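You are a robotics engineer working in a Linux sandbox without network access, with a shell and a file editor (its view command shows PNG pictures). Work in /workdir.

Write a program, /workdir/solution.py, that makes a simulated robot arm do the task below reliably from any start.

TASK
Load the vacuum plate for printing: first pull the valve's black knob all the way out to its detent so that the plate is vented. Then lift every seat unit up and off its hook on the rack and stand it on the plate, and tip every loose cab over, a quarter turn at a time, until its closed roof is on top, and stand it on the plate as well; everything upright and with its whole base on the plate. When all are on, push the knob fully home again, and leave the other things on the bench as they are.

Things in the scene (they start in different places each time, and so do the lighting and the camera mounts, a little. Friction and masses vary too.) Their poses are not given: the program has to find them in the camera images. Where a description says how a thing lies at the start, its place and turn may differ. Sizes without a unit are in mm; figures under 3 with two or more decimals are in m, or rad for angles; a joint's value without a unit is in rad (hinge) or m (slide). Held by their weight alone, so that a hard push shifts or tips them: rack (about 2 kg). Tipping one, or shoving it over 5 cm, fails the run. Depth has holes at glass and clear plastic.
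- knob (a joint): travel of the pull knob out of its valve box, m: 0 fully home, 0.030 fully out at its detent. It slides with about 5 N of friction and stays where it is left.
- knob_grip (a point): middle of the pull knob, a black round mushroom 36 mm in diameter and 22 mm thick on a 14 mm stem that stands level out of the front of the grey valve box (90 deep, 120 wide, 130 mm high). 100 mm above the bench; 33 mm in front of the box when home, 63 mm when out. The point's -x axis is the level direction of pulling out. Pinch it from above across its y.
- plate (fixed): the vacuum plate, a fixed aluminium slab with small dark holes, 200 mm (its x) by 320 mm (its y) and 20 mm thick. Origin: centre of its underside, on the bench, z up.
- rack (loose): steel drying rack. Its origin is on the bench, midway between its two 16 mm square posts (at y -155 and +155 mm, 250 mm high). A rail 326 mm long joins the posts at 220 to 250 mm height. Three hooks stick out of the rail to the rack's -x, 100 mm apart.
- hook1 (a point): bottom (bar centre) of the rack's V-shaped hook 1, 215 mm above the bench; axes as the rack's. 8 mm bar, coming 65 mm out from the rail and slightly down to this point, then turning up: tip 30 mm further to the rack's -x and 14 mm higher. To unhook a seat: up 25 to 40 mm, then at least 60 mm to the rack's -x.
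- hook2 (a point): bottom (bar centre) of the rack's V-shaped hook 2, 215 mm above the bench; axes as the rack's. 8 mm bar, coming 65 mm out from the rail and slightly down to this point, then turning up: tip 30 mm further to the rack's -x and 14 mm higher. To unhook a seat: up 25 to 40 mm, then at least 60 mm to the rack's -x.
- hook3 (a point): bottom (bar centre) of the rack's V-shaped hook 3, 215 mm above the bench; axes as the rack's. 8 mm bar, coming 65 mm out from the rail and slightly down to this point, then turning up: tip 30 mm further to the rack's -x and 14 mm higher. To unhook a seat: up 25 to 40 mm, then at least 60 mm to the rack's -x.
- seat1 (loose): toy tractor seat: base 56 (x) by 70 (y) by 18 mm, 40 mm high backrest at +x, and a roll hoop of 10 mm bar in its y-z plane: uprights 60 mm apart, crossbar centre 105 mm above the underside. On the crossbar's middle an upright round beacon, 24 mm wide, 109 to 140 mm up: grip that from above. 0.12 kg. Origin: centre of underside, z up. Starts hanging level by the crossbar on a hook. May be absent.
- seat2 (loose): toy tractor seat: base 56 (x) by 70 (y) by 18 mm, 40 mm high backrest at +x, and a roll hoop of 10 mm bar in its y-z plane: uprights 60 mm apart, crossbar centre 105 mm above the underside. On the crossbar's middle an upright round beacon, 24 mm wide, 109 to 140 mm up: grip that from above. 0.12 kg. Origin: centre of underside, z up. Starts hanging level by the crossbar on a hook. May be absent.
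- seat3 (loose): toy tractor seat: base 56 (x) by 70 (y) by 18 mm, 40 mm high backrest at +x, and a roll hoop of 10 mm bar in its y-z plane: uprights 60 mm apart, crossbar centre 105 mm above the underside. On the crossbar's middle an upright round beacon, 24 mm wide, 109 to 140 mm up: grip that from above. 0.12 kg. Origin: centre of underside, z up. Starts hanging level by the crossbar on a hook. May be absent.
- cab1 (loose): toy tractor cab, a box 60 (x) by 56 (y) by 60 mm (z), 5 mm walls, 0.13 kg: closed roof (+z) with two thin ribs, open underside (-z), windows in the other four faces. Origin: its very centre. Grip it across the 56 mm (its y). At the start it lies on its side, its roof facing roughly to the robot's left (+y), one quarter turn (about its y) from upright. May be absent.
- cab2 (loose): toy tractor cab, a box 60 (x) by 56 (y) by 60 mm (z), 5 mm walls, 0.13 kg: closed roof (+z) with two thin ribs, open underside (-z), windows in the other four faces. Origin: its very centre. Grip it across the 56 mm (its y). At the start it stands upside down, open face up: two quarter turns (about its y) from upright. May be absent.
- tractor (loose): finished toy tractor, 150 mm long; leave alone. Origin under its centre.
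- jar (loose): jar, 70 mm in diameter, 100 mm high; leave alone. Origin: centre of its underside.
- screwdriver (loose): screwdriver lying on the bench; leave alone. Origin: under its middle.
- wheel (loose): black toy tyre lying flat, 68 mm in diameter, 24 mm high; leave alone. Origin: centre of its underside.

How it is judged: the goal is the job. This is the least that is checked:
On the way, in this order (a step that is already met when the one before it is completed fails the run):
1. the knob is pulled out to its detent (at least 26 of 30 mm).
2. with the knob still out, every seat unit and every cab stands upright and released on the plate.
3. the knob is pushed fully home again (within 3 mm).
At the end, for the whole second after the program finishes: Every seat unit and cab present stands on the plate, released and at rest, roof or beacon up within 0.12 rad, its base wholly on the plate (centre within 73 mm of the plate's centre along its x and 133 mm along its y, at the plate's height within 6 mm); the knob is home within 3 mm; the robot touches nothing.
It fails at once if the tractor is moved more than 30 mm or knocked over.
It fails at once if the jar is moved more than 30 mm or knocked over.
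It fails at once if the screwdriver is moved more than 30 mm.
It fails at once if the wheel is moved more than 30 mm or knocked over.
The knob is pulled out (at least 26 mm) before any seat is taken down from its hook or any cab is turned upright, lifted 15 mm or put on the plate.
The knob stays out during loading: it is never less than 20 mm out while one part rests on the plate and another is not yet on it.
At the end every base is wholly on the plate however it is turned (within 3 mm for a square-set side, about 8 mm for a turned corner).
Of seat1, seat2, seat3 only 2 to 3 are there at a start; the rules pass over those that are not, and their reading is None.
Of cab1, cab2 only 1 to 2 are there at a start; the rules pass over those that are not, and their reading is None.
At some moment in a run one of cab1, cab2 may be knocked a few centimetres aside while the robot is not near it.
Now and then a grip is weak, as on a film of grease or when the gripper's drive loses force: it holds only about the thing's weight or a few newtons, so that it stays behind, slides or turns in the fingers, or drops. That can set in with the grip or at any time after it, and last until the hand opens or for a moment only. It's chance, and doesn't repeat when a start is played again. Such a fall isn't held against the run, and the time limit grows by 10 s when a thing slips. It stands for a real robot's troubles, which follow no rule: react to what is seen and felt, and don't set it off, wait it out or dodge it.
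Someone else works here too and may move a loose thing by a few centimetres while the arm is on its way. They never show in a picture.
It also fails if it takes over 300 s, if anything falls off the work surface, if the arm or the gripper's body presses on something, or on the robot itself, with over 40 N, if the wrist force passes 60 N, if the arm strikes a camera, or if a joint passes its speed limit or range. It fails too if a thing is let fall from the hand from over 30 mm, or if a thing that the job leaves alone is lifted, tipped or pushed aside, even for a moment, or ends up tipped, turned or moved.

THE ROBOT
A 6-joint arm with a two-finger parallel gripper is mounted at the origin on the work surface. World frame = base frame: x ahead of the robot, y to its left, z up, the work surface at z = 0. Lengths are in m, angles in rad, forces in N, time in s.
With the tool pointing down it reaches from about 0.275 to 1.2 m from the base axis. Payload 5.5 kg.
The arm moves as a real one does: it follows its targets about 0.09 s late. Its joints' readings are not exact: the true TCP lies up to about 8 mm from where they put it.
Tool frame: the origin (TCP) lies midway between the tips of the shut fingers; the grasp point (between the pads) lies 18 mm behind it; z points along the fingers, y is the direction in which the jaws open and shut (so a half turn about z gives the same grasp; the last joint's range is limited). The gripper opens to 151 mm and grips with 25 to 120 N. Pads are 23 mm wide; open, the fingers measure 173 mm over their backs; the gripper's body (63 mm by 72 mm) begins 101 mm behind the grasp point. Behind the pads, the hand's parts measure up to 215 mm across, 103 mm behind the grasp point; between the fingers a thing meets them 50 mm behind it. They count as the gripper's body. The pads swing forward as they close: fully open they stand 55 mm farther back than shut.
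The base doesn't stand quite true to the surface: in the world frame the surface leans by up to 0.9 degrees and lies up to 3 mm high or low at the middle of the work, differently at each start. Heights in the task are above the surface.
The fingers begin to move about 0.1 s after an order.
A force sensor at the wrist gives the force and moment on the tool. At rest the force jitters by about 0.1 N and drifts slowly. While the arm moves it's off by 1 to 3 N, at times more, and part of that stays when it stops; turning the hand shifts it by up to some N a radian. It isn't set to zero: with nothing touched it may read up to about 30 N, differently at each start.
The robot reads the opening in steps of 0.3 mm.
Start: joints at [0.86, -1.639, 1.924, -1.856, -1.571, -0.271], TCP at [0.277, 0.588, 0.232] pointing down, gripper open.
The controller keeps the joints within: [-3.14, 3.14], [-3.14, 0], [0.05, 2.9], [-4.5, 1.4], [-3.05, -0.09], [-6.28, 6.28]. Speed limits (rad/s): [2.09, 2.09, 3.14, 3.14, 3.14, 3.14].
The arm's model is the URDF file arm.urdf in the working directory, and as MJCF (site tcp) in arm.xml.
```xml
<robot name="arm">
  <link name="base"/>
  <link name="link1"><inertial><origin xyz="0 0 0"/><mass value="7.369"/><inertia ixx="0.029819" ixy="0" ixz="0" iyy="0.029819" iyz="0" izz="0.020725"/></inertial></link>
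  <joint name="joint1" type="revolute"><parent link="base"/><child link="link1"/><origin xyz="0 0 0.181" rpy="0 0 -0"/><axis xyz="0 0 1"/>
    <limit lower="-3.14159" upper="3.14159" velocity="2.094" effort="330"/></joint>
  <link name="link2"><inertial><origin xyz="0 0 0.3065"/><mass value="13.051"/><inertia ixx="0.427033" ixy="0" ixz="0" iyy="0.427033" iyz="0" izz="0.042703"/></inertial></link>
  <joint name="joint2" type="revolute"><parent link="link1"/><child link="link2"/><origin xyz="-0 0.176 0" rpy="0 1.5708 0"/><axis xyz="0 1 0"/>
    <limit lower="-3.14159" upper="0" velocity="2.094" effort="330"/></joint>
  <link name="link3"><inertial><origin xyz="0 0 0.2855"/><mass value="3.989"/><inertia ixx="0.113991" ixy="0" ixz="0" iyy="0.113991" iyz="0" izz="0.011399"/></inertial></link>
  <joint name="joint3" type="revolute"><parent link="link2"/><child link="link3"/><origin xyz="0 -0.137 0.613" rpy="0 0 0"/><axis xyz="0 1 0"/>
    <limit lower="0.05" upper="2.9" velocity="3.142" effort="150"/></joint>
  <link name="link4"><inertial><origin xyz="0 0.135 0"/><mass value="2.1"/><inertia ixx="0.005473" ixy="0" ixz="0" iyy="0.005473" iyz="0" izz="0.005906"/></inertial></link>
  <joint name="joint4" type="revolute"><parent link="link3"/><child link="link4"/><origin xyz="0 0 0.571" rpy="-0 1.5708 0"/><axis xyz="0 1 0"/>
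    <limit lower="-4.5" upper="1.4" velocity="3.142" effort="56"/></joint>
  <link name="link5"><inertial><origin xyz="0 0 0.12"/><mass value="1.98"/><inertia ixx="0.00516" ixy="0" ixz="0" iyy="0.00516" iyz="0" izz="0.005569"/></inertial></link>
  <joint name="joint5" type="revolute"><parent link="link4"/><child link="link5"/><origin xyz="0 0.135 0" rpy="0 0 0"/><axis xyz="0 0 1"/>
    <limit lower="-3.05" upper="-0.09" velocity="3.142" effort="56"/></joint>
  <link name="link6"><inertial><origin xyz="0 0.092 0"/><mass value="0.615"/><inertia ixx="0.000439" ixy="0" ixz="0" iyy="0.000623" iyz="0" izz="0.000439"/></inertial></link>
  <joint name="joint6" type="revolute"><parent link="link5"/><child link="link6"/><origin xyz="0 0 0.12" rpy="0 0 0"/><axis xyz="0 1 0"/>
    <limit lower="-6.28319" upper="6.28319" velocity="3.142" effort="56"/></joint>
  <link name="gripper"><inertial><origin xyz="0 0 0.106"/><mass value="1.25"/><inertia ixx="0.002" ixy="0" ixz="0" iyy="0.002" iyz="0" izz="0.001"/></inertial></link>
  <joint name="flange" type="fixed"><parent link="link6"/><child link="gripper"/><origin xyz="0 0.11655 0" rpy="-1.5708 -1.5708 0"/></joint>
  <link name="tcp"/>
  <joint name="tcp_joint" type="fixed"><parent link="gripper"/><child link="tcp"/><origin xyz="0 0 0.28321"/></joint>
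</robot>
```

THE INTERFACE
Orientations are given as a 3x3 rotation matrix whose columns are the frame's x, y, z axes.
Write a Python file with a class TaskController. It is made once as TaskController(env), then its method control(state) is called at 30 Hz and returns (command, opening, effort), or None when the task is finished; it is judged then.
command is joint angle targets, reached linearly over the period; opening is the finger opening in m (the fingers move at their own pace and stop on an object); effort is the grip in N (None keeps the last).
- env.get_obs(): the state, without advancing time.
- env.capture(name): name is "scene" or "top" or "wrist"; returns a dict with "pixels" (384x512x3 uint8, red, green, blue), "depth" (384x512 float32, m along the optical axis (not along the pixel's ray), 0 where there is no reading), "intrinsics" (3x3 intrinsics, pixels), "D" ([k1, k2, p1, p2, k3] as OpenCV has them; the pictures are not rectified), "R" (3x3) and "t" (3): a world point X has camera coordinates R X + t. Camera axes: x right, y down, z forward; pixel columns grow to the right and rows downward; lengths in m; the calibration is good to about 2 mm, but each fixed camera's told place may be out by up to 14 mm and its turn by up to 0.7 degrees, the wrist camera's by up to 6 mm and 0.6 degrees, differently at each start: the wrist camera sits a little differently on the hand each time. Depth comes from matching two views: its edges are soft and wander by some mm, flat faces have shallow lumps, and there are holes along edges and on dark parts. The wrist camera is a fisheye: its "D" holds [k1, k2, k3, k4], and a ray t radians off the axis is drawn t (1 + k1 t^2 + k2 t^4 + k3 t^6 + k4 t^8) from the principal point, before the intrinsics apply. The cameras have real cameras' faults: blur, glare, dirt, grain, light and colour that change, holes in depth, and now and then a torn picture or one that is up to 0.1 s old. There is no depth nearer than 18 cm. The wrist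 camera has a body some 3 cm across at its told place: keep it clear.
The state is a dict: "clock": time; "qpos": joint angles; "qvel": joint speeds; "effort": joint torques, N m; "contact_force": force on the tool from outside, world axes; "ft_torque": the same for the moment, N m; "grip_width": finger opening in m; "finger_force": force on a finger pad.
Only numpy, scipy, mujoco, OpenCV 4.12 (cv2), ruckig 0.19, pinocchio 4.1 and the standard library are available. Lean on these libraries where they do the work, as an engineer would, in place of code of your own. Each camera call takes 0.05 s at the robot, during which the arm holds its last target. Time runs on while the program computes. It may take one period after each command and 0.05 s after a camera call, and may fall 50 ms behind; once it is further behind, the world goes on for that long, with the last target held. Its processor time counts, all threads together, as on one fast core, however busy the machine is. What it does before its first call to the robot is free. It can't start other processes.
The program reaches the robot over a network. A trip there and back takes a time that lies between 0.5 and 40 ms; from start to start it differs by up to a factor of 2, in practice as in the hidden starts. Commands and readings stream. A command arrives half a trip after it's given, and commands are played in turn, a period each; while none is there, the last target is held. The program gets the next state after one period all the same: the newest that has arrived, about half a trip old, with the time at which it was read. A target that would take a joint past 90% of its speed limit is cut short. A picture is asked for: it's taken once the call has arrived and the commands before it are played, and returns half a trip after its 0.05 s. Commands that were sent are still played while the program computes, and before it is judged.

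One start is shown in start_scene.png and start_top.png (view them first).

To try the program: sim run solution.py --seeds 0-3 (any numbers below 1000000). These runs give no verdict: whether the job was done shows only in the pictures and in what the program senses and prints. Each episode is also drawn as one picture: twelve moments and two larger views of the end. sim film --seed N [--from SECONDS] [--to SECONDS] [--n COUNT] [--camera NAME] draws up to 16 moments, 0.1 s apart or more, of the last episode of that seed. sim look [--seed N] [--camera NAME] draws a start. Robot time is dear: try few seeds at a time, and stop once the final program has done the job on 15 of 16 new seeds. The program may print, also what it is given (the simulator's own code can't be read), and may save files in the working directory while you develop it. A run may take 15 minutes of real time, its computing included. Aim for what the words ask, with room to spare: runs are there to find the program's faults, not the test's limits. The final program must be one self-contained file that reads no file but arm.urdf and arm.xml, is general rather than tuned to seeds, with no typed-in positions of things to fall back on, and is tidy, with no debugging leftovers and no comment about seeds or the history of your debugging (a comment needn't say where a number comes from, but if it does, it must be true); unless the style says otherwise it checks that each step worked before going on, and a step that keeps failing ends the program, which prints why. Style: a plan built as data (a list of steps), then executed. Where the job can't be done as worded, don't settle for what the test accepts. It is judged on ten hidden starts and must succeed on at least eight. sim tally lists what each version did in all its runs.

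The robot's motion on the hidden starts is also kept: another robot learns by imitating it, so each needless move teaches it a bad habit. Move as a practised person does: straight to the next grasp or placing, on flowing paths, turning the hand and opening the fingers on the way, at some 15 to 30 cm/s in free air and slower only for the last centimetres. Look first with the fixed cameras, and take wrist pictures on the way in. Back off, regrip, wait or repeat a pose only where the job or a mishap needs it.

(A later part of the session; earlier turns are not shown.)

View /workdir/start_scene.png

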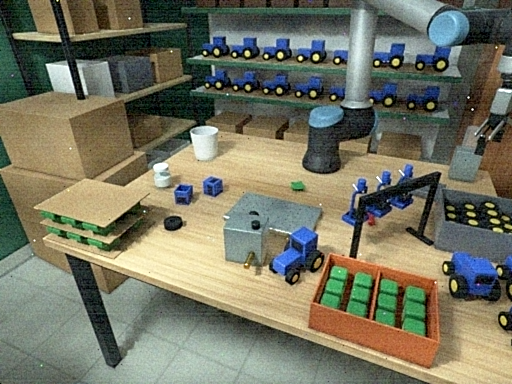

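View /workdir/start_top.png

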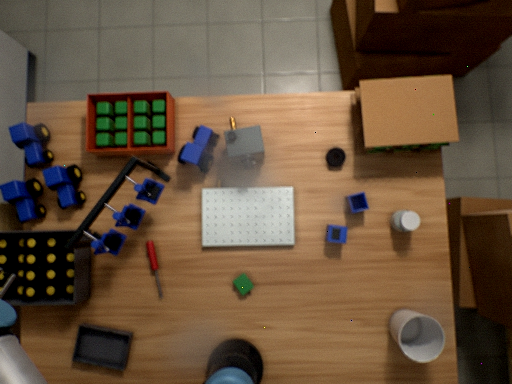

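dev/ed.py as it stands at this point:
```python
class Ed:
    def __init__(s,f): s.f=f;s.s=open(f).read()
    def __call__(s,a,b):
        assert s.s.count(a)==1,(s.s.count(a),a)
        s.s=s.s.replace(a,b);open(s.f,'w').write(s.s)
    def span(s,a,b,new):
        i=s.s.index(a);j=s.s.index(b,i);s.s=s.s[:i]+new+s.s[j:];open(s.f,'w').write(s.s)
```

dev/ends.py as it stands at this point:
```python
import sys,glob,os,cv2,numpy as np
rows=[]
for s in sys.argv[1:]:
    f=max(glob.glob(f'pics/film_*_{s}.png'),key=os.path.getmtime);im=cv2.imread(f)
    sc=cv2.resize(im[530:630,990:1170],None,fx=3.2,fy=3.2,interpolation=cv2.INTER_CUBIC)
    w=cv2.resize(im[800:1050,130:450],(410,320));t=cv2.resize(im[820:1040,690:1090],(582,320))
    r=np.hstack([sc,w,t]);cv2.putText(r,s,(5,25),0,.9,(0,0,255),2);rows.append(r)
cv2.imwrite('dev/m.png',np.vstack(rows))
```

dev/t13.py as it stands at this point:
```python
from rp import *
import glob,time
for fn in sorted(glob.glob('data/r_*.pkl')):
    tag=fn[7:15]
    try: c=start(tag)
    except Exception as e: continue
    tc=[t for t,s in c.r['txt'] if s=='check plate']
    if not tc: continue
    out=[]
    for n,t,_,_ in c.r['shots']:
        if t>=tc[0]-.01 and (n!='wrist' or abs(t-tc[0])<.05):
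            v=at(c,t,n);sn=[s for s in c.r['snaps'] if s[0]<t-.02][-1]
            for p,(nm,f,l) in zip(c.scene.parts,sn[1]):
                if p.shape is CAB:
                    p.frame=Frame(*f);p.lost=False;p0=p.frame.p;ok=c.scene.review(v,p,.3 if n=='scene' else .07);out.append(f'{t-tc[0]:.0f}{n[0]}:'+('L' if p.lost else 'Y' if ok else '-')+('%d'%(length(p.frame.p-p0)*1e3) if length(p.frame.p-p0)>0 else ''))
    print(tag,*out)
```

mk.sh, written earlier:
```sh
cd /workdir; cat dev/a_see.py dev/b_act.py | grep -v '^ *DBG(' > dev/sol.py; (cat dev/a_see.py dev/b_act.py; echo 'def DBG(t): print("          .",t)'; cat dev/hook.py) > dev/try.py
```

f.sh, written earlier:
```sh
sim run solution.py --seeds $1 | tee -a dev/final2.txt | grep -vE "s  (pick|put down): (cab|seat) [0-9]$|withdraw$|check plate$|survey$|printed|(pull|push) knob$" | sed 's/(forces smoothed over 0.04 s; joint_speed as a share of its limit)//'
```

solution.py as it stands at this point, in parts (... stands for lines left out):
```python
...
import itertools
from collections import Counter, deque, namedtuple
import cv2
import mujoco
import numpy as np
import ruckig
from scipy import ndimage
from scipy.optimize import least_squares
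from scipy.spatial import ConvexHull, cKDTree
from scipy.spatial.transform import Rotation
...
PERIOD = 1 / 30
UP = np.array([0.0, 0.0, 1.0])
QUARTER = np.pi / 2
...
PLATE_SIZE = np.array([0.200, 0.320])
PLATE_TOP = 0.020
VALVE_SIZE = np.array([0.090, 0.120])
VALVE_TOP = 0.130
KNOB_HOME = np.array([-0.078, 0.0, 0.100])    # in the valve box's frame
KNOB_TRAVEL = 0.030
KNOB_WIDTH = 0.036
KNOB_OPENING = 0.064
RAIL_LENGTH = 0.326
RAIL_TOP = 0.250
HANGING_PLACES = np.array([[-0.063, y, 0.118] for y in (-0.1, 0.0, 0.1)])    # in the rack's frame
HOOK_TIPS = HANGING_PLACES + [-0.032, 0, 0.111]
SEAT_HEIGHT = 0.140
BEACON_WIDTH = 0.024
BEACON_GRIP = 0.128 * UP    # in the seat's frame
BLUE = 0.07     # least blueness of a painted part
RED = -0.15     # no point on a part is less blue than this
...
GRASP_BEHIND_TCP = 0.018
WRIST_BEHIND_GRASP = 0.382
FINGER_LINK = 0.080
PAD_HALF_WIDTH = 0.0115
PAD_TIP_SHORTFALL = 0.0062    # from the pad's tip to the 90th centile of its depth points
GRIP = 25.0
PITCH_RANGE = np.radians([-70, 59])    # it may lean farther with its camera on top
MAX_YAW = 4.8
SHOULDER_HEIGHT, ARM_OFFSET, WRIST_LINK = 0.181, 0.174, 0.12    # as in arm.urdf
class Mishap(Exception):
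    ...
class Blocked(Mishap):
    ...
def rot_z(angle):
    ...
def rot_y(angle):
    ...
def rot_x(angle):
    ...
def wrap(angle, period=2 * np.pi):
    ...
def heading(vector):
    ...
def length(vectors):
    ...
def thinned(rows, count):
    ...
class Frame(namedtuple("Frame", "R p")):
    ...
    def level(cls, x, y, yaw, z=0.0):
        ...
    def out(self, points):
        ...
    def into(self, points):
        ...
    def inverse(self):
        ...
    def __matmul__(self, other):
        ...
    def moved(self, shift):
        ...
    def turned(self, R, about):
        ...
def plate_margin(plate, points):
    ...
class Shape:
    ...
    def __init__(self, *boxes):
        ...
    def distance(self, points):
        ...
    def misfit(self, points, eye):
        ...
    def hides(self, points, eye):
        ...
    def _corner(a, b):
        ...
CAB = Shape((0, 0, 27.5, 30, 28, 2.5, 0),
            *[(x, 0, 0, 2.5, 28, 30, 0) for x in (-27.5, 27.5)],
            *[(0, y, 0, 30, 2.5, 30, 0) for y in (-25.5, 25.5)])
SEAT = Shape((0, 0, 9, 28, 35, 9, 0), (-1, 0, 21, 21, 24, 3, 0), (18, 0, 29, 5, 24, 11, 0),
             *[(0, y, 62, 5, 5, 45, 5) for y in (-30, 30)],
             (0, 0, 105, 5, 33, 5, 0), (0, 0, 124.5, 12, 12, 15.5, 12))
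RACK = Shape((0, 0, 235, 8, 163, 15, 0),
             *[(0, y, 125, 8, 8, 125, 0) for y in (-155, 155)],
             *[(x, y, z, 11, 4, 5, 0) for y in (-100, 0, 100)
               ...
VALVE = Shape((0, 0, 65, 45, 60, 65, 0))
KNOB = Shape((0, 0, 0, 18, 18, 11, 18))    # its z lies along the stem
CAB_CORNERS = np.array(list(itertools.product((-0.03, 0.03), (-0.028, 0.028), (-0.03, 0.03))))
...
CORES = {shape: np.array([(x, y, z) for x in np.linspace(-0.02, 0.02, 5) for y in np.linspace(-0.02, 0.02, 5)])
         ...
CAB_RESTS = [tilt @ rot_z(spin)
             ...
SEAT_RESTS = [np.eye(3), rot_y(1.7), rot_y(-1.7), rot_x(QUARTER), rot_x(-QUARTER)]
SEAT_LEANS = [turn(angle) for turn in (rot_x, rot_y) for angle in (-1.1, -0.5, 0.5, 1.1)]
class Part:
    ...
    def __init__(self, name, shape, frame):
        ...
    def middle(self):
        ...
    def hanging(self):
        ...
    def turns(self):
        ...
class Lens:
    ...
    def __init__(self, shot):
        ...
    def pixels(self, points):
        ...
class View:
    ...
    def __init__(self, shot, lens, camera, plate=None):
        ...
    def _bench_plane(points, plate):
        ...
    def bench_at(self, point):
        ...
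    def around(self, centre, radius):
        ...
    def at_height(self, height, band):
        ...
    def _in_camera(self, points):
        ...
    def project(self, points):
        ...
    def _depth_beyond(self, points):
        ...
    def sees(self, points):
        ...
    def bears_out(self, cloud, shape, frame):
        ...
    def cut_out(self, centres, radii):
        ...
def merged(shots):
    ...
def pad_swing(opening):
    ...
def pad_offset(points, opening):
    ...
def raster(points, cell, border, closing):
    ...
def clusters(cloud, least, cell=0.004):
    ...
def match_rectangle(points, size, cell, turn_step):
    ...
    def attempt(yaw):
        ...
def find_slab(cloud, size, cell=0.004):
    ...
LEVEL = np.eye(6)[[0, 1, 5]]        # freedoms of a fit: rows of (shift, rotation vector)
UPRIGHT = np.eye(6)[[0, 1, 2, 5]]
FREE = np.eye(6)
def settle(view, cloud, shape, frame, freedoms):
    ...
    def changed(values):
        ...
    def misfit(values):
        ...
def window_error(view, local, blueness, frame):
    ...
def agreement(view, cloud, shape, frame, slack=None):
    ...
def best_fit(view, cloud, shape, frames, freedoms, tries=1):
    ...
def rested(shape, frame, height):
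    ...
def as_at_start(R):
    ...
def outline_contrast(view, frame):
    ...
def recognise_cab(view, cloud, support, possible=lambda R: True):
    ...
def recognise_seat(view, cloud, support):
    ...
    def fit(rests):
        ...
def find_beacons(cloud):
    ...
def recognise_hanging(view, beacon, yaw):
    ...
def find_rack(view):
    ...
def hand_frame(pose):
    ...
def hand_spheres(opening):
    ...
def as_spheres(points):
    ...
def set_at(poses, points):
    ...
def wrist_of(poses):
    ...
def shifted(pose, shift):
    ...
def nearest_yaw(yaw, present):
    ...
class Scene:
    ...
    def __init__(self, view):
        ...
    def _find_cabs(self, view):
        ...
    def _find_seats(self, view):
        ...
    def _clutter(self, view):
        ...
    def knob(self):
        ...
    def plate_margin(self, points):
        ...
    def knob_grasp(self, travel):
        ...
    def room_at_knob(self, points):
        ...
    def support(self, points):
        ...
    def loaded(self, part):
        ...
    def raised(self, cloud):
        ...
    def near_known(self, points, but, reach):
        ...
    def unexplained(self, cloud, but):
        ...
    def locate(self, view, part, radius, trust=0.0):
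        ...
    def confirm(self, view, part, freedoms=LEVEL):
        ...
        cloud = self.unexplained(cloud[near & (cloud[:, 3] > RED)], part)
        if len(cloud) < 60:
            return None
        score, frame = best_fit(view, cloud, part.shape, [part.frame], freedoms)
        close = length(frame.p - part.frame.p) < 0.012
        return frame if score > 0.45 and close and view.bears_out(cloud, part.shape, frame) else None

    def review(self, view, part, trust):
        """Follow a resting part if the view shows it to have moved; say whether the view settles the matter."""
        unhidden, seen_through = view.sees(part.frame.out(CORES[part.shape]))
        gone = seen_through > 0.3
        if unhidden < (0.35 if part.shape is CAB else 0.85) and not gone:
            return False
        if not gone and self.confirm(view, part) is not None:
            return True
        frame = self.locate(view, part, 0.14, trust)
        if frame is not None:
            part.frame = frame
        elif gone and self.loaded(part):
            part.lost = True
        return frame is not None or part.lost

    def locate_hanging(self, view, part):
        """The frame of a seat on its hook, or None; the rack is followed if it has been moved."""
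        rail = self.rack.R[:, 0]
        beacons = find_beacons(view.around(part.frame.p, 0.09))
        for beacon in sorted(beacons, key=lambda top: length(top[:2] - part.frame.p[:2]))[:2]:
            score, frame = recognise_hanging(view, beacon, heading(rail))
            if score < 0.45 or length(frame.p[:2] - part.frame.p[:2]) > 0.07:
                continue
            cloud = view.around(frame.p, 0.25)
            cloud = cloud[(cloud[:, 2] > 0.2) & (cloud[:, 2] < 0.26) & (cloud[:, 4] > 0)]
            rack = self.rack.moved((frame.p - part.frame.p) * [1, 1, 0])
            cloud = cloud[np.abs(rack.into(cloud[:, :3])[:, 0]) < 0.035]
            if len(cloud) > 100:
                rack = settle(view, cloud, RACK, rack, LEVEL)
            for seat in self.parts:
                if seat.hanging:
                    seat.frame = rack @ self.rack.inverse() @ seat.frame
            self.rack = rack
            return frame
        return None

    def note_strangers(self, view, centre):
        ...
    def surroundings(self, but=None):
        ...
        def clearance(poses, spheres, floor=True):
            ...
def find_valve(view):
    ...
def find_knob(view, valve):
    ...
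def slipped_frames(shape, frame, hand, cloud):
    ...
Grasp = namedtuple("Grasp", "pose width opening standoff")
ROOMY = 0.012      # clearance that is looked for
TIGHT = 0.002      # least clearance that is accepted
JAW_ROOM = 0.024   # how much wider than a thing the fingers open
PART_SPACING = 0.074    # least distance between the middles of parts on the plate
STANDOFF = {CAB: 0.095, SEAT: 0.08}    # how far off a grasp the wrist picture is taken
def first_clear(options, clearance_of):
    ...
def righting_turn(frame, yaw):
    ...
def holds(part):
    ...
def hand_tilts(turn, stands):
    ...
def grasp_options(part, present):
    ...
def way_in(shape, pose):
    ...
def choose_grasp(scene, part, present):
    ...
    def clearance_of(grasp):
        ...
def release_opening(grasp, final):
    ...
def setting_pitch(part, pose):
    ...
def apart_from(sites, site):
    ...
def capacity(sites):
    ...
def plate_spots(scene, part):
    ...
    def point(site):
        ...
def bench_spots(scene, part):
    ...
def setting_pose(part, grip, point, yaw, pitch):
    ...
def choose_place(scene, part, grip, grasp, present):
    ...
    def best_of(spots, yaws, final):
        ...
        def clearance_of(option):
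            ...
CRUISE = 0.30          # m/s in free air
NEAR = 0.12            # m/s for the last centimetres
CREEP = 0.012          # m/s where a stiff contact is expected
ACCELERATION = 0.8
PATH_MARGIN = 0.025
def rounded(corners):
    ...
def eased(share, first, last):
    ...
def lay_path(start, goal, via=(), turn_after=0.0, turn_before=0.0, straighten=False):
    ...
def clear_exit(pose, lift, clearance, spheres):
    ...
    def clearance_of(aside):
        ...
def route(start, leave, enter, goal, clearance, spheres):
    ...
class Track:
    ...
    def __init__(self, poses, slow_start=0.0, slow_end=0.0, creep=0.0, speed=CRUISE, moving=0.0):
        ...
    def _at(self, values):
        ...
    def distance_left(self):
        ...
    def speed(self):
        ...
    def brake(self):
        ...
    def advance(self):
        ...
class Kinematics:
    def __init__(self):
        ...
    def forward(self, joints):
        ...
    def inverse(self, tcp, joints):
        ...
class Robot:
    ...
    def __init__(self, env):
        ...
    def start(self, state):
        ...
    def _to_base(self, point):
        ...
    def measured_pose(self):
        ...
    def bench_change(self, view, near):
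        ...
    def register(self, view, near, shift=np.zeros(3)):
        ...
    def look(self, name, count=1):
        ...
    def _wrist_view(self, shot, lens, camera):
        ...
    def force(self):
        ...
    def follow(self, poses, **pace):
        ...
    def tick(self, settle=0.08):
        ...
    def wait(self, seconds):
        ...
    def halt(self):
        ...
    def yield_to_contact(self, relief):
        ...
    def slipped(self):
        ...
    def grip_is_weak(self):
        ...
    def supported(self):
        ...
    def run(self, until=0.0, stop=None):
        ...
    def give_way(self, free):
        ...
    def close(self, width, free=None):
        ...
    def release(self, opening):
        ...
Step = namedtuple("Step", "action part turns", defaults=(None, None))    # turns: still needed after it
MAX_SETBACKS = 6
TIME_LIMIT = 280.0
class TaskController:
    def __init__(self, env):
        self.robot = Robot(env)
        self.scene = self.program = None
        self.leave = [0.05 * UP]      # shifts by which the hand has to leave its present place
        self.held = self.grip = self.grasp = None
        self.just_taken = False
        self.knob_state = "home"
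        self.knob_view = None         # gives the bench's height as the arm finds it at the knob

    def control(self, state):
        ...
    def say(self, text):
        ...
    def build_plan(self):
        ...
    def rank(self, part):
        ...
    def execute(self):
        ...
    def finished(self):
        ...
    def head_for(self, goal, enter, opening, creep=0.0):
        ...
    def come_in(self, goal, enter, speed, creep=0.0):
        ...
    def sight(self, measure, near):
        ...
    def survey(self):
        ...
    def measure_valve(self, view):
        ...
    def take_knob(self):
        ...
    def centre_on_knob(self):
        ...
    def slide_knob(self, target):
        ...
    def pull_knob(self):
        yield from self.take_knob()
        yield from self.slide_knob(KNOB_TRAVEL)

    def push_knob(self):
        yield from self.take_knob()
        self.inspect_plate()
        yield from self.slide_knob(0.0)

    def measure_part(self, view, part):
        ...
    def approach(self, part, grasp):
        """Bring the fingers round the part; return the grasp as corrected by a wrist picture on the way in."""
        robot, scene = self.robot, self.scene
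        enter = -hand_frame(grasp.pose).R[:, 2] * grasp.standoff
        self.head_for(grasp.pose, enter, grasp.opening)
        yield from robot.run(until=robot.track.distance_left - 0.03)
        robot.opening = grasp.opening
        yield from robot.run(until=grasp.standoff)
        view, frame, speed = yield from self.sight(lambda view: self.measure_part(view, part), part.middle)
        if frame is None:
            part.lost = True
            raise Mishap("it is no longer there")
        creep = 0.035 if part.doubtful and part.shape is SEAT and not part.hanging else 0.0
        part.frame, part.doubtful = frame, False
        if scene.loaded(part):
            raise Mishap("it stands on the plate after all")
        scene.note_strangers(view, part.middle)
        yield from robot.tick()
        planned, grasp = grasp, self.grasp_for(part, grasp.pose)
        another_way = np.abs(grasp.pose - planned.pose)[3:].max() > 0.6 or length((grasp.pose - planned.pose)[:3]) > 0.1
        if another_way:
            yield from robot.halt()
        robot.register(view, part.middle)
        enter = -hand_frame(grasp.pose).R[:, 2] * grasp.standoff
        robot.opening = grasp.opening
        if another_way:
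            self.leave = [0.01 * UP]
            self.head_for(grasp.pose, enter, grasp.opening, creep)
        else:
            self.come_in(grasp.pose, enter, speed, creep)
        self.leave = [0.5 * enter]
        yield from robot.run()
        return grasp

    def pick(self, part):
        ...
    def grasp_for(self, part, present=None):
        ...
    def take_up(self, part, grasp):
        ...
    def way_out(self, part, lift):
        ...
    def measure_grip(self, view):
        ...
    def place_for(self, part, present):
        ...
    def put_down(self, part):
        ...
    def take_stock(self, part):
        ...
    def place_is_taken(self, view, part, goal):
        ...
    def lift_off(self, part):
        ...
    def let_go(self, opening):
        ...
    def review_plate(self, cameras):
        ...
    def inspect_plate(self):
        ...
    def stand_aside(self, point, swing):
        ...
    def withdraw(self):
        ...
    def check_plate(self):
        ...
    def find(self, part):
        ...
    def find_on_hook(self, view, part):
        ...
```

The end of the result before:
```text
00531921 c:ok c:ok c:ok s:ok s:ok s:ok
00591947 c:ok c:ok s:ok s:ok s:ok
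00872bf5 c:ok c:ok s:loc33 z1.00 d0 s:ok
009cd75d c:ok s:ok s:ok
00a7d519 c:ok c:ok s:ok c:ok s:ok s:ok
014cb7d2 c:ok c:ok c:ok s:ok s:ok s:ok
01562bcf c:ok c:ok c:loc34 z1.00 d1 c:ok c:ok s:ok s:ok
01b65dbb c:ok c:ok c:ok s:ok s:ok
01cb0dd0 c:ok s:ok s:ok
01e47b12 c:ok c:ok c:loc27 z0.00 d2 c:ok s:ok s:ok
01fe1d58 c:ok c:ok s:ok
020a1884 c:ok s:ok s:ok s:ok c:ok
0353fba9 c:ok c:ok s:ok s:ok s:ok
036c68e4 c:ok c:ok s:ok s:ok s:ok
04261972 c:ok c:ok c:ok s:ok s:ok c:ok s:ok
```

```bash
cd /workdir/dev; cat > e.py <<'E'
from ed import *
R=Ed('b_act.py')
R("frame = scene.confirm(view, part, least=0.8) or scene.locate(view, part, 0.1, trust=0.05)","beyond_doubt = 0.8 if part.shape is CAB else 0.6    # a cab looks much alike from all sides\n        frame = scene.confirm(view, part, least=beyond_doubt) or scene.locate(view, part, 0.1, trust=0.05)")
E
python3 e.py; cd ..; sh dev/mk.sh; cp dev/sol.py solution.py; awk 'length>120' solution.py; grep -n standoff solution.py; mv dev/final2.txt dev/final2_old2.txt; md5sum solution.py; sh dev/f.sh 200-203; python3 dev/ends.py 200 201 202 203
```

View /workdir/dev/m.png

```text
d3a497e894b2ae1dd8d545df445e9c91  solution.py
seed 200: ran (58.12 s, 0.18 s of it while the program computed)
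  peaks : {'wrist_N': 18.95, 'joint_speed': 0.61}
       0.0 s  found cab 1 (2 turns), cab 2 (1 turns), seat 1 (0 turns), seat 2 (0 turns), seat 3 (0 turns)
       7.1 s  knob moved 30.3 mm, end stop felt, seen 29.5 mm out
      21.2 s  put down: cab 1: the grip faltered
      54.2 s  knob moved 30.3 mm, end stop felt, seen 0.1 mm out
      56.7 s  done
seed 201: ran (43.3 s, 0.16 s of it while the program computed)
  peaks : {'wrist_N': 18.57, 'joint_speed': 0.58}
       0.0 s  found cab 1 (1 turns), seat 1 (0 turns), seat 2 (0 turns), seat 3 (0 turns)
       6.9 s  knob moved 30.2 mm, end stop felt, seen 29.9 mm out
      31.4 s  put down: seat 3: the grip faltered
      39.6 s  knob moved 30.2 mm, end stop felt, seen 0.2 mm out
      41.9 s  done
seed 202: ran (42.71 s, 0.08 s of it while the program computed)
  peaks : {'wrist_N': 20.81, 'joint_speed': 0.49}; upsets: ['cab1 knocked at 22.6 s']
       0.0 s  found cab 1 (1 turns), seat 1 (0 turns), seat 2 (0 turns), seat 3 (0 turns)
       6.9 s  knob moved 28.8 mm, end stop felt, seen 28.2 mm out
      38.6 s  knob moved 30.3 mm, end stop felt, seen -0.1 mm out
      41.3 s  done
seed 203: ran (86.13 s, 0.94 s of it while the program computed)
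  peaks : {'wrist_N': 23.29, 'joint_speed': 0.67}; upsets: ['cab2 knocked at 22.7 s', 'cab1 was moved 23 mm at 23.2 s']
       0.0 s  found cab 1 (1 turns), cab 2 (2 turns), seat 1 (0 turns), seat 2 (0 turns), seat 3 (0 turns)
       6.9 s  knob moved 29.4 mm, end stop felt, seen 29.1 mm out
      53.0 s  push knob: cab 2 is no longer in its place on the plate
      56.7 s  pick: cab 2: it stands on the plate after all
      60.8 s  push knob: cab 2 is no longer in its place on the plate
      63.1 s  pick: cab 2: it stands on the plate after all
      66.2 s  push knob: cab 2 is no longer in its place on the plate
      69.8 s  pick: cab 2: it stands on the plate after all
      74.0 s  push knob: cab 2 is no longer in its place on the plate
      76.3 s  pick: cab 2: it stands on the plate after all
      79.3 s  push knob: cab 2 is no longer in its place on the plate
      81.6 s  pick: cab 2: it stands on the plate after all
      84.6 s  push knob: cab 2 is no longer in its place on the plate
      84.6 s  giving up: 'push knob' has failed 6 times, last because cab 2 is no longer in its place on the plate
seed 200 drawn, picture: /workdir/pics/film_103_200.png
seed 201 drawn, picture: /workdir/pics/film_103_201.png
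seed 202 drawn, picture: /workdir/pics/film_103_202.png
seed 203 drawn, picture: /workdir/pics/film_103_203.png
4 run
```

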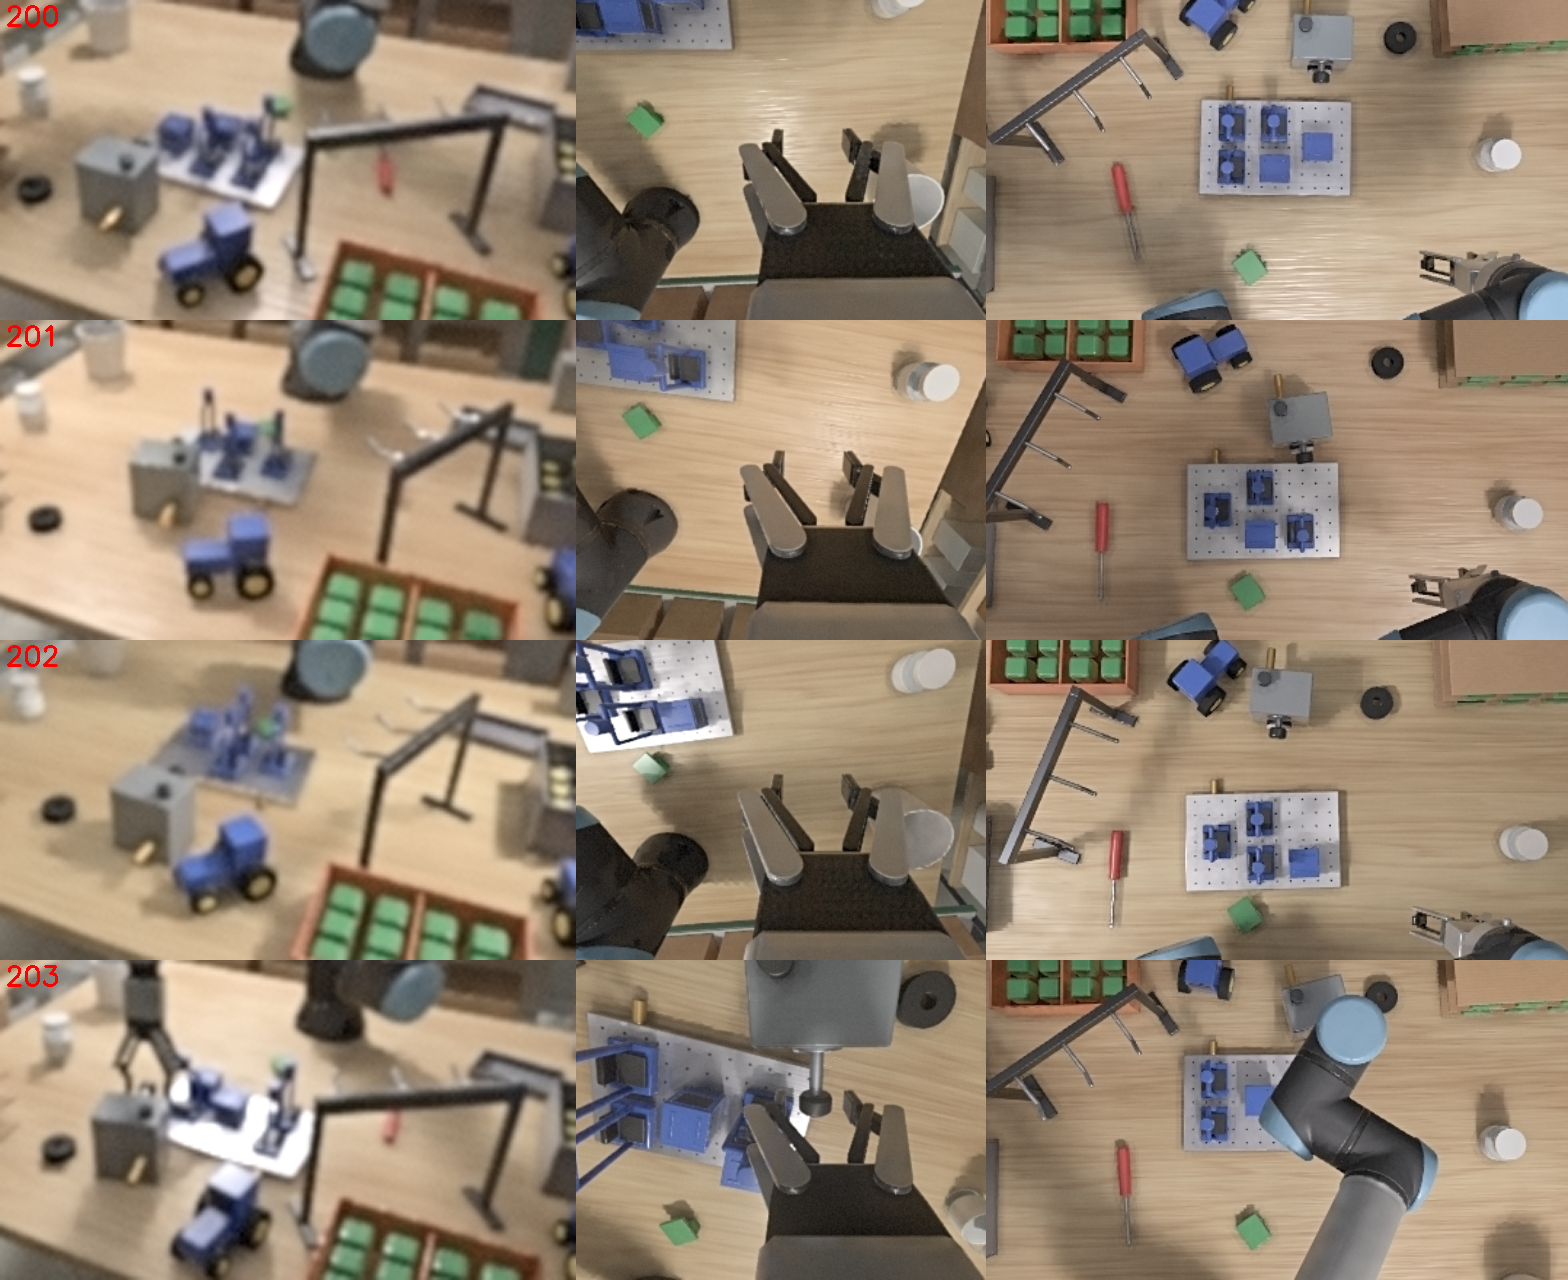

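```bash
cd /workdir; sim run dev/try.py --seeds 203 > dev/out.txt; grep -vE "bench|touched|hanging|seat . 0|review seat|grip score" dev/out.txt | cut -c1-150 | sed -n '1,140p'
```

```text
seed 203: ran (79.73 s, 0.5 s of it while the program computed)
  peaks (forces smoothed over 0.04 s; joint_speed as a share of its limit): {'wrist_N': 19.58, 'joint_speed': 0.67}; upsets: ['cab2 knocked at 22.5 s'
  printed:
       0.0 s  survey
              . survey cab [ 0.31 -0.36  0.04] n 307 h 0.062 b 0.29 S 0.61
              . survey cab [ 0.6  -0.3   0.03] n 186 h 0.050 b 0.55 S 0.60
       0.0 s  found cab 1 (1 turns), cab 2 (2 turns), seat 1 (0 turns), seat 2 (0 turns), seat 3 (0 turns)
       0.0 s  pull knob
              . knob closed, F [-4.   4.8  7.8]
       6.8 s  knob moved 29.4 mm, end stop felt, seen 28.9 mm out
       6.8 s  pick: cab 2
              . locate cab 2 0.85 n 1391 d [-0.002  0.007  0.   ] up [-0.  0. -1.]
              . bears 0.97 0.03
              . locate cab 2 0.84 n 1583 d [-0.002 -0.001  0.   ] up [-0.  0. -1.]
              . bears 0.94 0.04
              . review cab 1 1.00 0.00
              . confirm cab 1 0.61 n 382 d [-0.0001 -0.0002  0.    ]
              . bears 0.93 0.22
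      12.0 s  put down: cab 2
              . place [-0.028  0.263  0.   ] [110.  45.]
              . confirm cab 2 0.87 n 2429 d [-0.0002 -0.      0.    ]
              . bears 0.91 0.01
      14.7 s  pick: cab 2
              . review cab 1 1.00 0.00
              . confirm cab 1 0.60 n 384 d [-0.0008  0.      0.    ]
              . bears 0.92 0.21
      16.7 s  put down: cab 2
              . place [-0.045 -0.008  0.02 ] [-1. 45.]
              . confirm cab 2 0.89 n 2500 d [0.0003 0.     0.    ]
              . bears 0.83 0.00
      20.7 s  pick: cab 1
              . locate cab 1 0.85 n 1627 d [-0.012  0.024  0.   ] up [0.5 0.8 0. ]
              . bears 0.88 0.03
              . review cab 2 0.96 0.80
              . locate cab 2 0.54 n 420 d [-0.041 -0.007  0.   ] up [ 0. -0.  1.]
              . bears 0.96 0.27
      25.0 s  put down: cab 1
              . place [0.045 0.08  0.02 ] [-91.  45.]
              . confirm cab 1 0.91 n 2500 d [-0.0003 -0.0004  0.    ]
              . bears 0.77 0.01
      28.6 s  pick: seat 1
              . review cab 1 1.00 0.00
              . confirm cab 1 0.55 n 390 d [-0.0012 -0.0028  0.    ]
              . bears 0.92 0.24
              . review cab 2 1.00 0.00
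              . confirm cab 2 0.62 n 396 d [-0.0001 -0.0007  0.    ]
              . bears 0.97 0.29
      32.4 s  put down: seat 1
              . place [-0.045 -0.095  0.02 ] [-91.   1.]
              . bears 0.90 0.03
      35.1 s  pick: seat 2
              . review cab 1 1.00 0.00
              . confirm cab 1 0.56 n 397 d [ 0.     -0.0065  0.    ]
              . bears 0.96 0.20
              . review cab 2 1.00 0.00
              . confirm cab 2 0.64 n 382 d [-0.0001 -0.0001  0.    ]
              . bears 0.95 0.24
      38.0 s  put down: seat 2
              . place [ 0.045 -0.095  0.02 ] [-91.   1.]
              . bears 0.89 0.03
      41.0 s  pick: seat 3
              . review cab 1 1.00 0.00
              . confirm cab 1 0.56 n 383 d [-0.002  -0.0058  0.    ]
              . bears 0.97 0.28
              . review cab 2 1.00 0.00
              . confirm cab 2 0.56 n 401 d [-0.0005 -0.0002  0.    ]
              . bears 0.96 0.24
      44.3 s  put down: seat 3
              . place [-0.025  0.08   0.02 ] [-181.    1.]
              . bears 0.89 0.03
      48.7 s  check plate
              . review cab 1 0.00 0.00
              . review cab 2 0.00 0.00
              . review cab 1 0.72 0.00
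              . confirm cab 1 0.57 n 222 d [ 0.0003 -0.0116  0.    ]
              . bears 0.67 0.04
              . review cab 2 1.00 0.00
              . confirm cab 2 0.74 n 393 d [-0.0049 -0.0075  0.    ]
              . bears 0.98 0.12
              . bears 0.88 0.13
              . bears 0.77 0.15
      48.7 s  push knob
              . review cab 1 0.00 0.00
              . review cab 2 0.44 0.00
              . confirm cab 2 0.36 n 157 d [0.0019 0.0059 0.    ]
              . locate cab 2 0.74 n 157 d [-0.002 -0.    -0.003] up [ 0.3  0.3 -0.9]
              . bears 0.46 0.02
              . review cab 1 0.76 0.00
              . confirm cab 1 0.47 n 239 d [-0.0001 -0.0106  0.    ]
              . bears 0.76 0.10
              . bears 0.90 0.09
              . bears 0.76 0.12
              . bears 0.85 0.12
      52.6 s  push knob: cab 2 is no longer in its place on the plate
      52.6 s  pick: cab 2
              . locate cab 2 0.86 n 1283 d [0.    0.001 0.003] up [0. 0. 1.]
              . bears 0.89 0.06
      54.9 s  pick: cab 2: it stands on the plate after all
      55.3 s  check plate
              . review cab 1 1.00 0.00
              . confirm cab 1 0.58 n 371 d [-0.002  -0.0024  0.    ]
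              . bears 0.91 0.23
              . bears 0.93 0.11
              . bears 0.79 0.21
              . bears 0.79 0.19
      55.3 s  push knob
              . review cab 1 0.00 0.00
              . review cab 2 0.40 0.00
              . confirm cab 2 0.41 n 153 d [0.0054 0.0043 0.    ]
              . locate cab 2 0.75 n 154 d [ 0.004 -0.003 -0.005] up [ 0.3  0.3 -0.9]
              . bears 0.43 0.01
              . review cab 1 0.80 0.04
              . confirm cab 1 0.45 n 241 d [ 0.0006 -0.0081  0.    ]
              . bears 0.88 0.13
              . bears 0.77 0.08
              . bears 0.82 0.11
              . review cab 1 0.00 0.00
      57.9 s  push knob: cab 2 is no longer in its place on the plate
      57.9 s  pick: cab 2
              . locate cab 2 0.86 n 1319 d [-0.003  0.003  0.005] up [0. 0. 1.]
              . bears 0.87 0.07
      60.2 s  pick: cab 2: it stands on the plate after all
      60.6 s  check plate
              . review cab 1 1.00 0.00
              . confirm cab 1 0.56 n 380 d [-0.0011 -0.0062  0.    ]
              . bears 0.99 0.24
              . bears 0.91 0.13
              . bears 0.76 0.14
              . bears 0.85 0.17
      60.6 s  push knob
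              . review cab 1 0.00 0.00
              . review cab 2 0.40 0.00
              . confirm cab 2 0.36 n 137 d [0.0054 0.0031 0.    ]
              . locate cab 2 0.70 n 137 d [ 0.003 -0.003 -0.008] up [ 0.1 -1.  -0.3]
              . bears 0.48 0.00
              . review cab 1 0.80 0.00
              . confirm cab 1 0.48 n 244 d [-0.0007 -0.0108  0.    ]
              . bears 0.78 0.07
              . bears 0.91 0.09
              . bears 0.77 0.15
```

```bash
cd /workdir/dev; cat > e.py <<'E'
from ed import *
R=Ed('b_act.py')
R.span("    def review(self, view","    def locate_hanging(",'''    def review(self, view, part, trust):
        """Follow a resting part if the view shows it to have moved; say whether the view settles the matter.

        A view in which the part is half hidden can bear out its place, but not change it.
        """
        unhidden, seen_through = view.sees(part.frame.out(CORES[part.shape]))
        DBG(f"review {part.name} {unhidden:.2f} {seen_through:.2f}")
        gone = seen_through > 0.3
        if not gone and unhidden > (0.35 if part.shape is CAB else 0.85) and self.confirm(view, part) is not None:
            return True
        if not gone and unhidden <= 0.85:
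            return False
        frame = self.locate(view, part, 0.14, trust)
        if frame is None:
            part.lost = gone and self.loaded(part)
            return part.lost
        if length(frame.p - part.frame.p) > 0.012:
            part.frame = frame
        return True

''')
R('''        self.just_taken = False
        self.knob_state''','''        self.just_taken = False
        self.false_alarm = False      # a part that seemed out of place has been found in order
        self.knob_state''')
R('''            if scene.loaded(part):
                raise Mishap("it stands''','''            if scene.loaded(part):
                self.false_alarm = True
                raise Mishap("it stands''')
R('''        yield from self.take_knob()
        self.inspect_plate()
''','''        yield from self.take_knob()
        if not self.false_alarm:    # from here the arm hides much of the plate
            self.inspect_plate()
''')
E
python3 e.py; cd ..; sh dev/mk.sh; python3 dev/t13.py; cp dev/sol.py solution.py; awk 'length>120' solution.py; mv dev/final2.txt dev/final2_old3.txt; md5sum solution.py; sh dev/f.sh 203,300,301,302,303; python3 dev/ends.py 203 300 301 302 303
```

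View /workdir/dev/m.png

```text
00531921 0w:- 0w:- 0t:- 0t:- 0w:- 0w:- 5t:Y 5t:Y 8t:Y 8t:Y
00591947 0w:- 0t:Y 0s:Y 3t:- 3s:Y 7t:- 7s:Y
00872bf5 0w:- 0t:Y 0w:- 3t:Y 6t:-
009cd75d 0w:Y 0t:Y 0s:Y 3t:- 3s:L 4t:- 4s:L 6t:Y72 8t:- 8s:- 11t:- 11s:- 14t:- 14s:-
00a7d519 0w:- 0t:Y 3t:Y 6t:Y
014cb7d2 0w:- 0w:- 0t:Y 0t:Y 0w:- 0w:- 3t:- 3t:- 6t:- 6t:-
01562bcf 0w:- 0w:- 0t:- 0t:- 3t:Y 3t:Y 5t:Y 5t:Y
01b65dbb 0w:Y 0w:Y 0t:Y 0t:Y 3t:- 3t:- 6t:Y 6t:-
01cb0dd0 0w:- 0t:- 3t:Y 7t:Y
01e47b12 0w:Y 0w:Y 0t:Y 0t:Y 0s:Y 0s:Y 0w:Y 0w:Y 3t:Y 3t:- 3s:Y 3s:- 8t:Y 8t:Y 8s:Y 8s:Y
01fcddf0 0w:Y 0w:Y 0t:- 0t:- 0s:Y 0s:Y 4t:- 4t:- 4s:Y 4s:Y 7t:Y 7t:- 7s:- 7s:- 9t:- 9t:- 9s:- 9s:Y 12t:Y 12t:- 12s:- 12s:- 15t:- 15t:- 15s:Y 15s:Y 17t:Y 17t:- 17s:- 17s:- 20t:- 20t:- 20s:Y 20s:Y 23t:Y 23t:- 23s:- 23s:- 25t:- 25t:Y 25s:- 25s:Y 29t:Y 29t:Y 29s:Y 29s:Y
01fe1d58 0w:- 0t:Y 3t:- 6t:-
020a1884 0w:Y 0t:Y 0w:Y 3t:- 7t:- 14t:- 16t:- 19t:- 23t:-
0353fba9 0w:- 0t:- 0s:- 0w:- 3t:- 3s:- 6t:- 6s:-
036c68e4 0w:Y 0t:Y 3t:Y 6t:Y
04261972 0w:Y 0w:Y 0t:Y 0t:Y 3t:- 3t:- 6t:- 6t:Y
5303d0220ba5379fdf9feb89eb8f4d50  solution.py
seed 203: ran (62.33 s, 0.21 s of it while the program computed)
  peaks : {'wrist_N': 18.78, 'joint_speed': 0.67}; upsets: ['cab2 knocked at 22.5 s', 'cab1 was moved 23 mm at 23.0 s']
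       0.0 s  found cab 1 (1 turns), cab 2 (2 turns), seat 1 (0 turns), seat 2 (0 turns), seat 3 (0 turns)
       6.8 s  knob moved 29.4 mm, end stop felt, seen 28.9 mm out
      25.6 s  put down: cab 1: the grip faltered
      40.7 s  put down: seat 2: the grip went weak
      40.7 s  find: seat 2
      41.1 s  seat 2 is at [0.594 0.269 0.119], 0 turns from upright
      58.6 s  knob moved 30.3 mm, end stop felt, seen 0.0 mm out
      60.9 s  done
seed 300: ran (45.93 s, 0.11 s of it while the program computed)
  peaks : {'wrist_N': 19.94, 'joint_speed': 0.69}; upsets: ['cab2 was moved 15 mm at 8.1 s']
       0.0 s  found cab 1 (2 turns), seat 1 (0 turns), seat 2 (0 turns)
       7.0 s  knob moved 30.2 mm, end stop felt, seen 29.9 mm out
      32.6 s  put down: seat 2: the grip went weak
      32.6 s  find: seat 2
      33.0 s  seat 2 is at [0.336 0.293 0.12 ], 0 turns from upright
      41.9 s  knob moved 30.3 mm, end stop felt, seen 0.0 mm out
      44.5 s  done
seed 301: ran (57.32 s, 0.1 s of it while the program computed)
  peaks : {'wrist_N': 19.21, 'joint_speed': 0.69}; upsets: ['cab1 was moved 23 mm at 8.7 s']
       0.0 s  found cab 1 (2 turns), cab 2 (1 turns), seat 1 (0 turns), seat 2 (0 turns), seat 3 (0 turns)
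       7.5 s  knob moved 30.2 mm, end stop felt, seen 29.7 mm out
      37.9 s  put down: seat 2: the grip faltered
      53.8 s  knob moved 30.3 mm, end stop felt, seen -0.3 mm out
      55.8 s  done
seed 302: ran (41.16 s, 0.05 s of it while the program computed)
  peaks : {'wrist_N': 17.79, 'joint_speed': 0.79}; upsets: ['cab1 was moved 35 mm at 8.1 s']
       0.0 s  found cab 1 (1 turns), seat 1 (0 turns), seat 2 (0 turns), seat 3 (0 turns)
       7.2 s  knob moved 29.8 mm, end stop felt, seen 29.4 mm out
      37.4 s  knob moved 30.3 mm, end stop felt, seen -0.3 mm out
      39.7 s  done
seed 303: ran (35.62 s, 0.11 s of it while the program computed)
  peaks : {'wrist_N': 21.27, 'joint_speed': 0.5}
       0.0 s  found cab 1 (1 turns), seat 1 (0 turns), seat 2 (0 turns)
       7.2 s  knob moved 29.5 mm, end stop felt, seen 29.3 mm out
      32.0 s  knob moved 30.3 mm, end stop felt, seen 0.0 mm out
      34.2 s  done
seed 203 drawn, picture: /workdir/pics/film_109_203.png
seed 300 drawn, picture: /workdir/pics/film_109_300.png
seed 301 drawn, picture: /workdir/pics/film_109_301.png
seed 302 drawn, picture: /workdir/pics/film_109_302.png
seed 303 drawn, picture: /workdir/pics/film_109_303.png
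5 run
```

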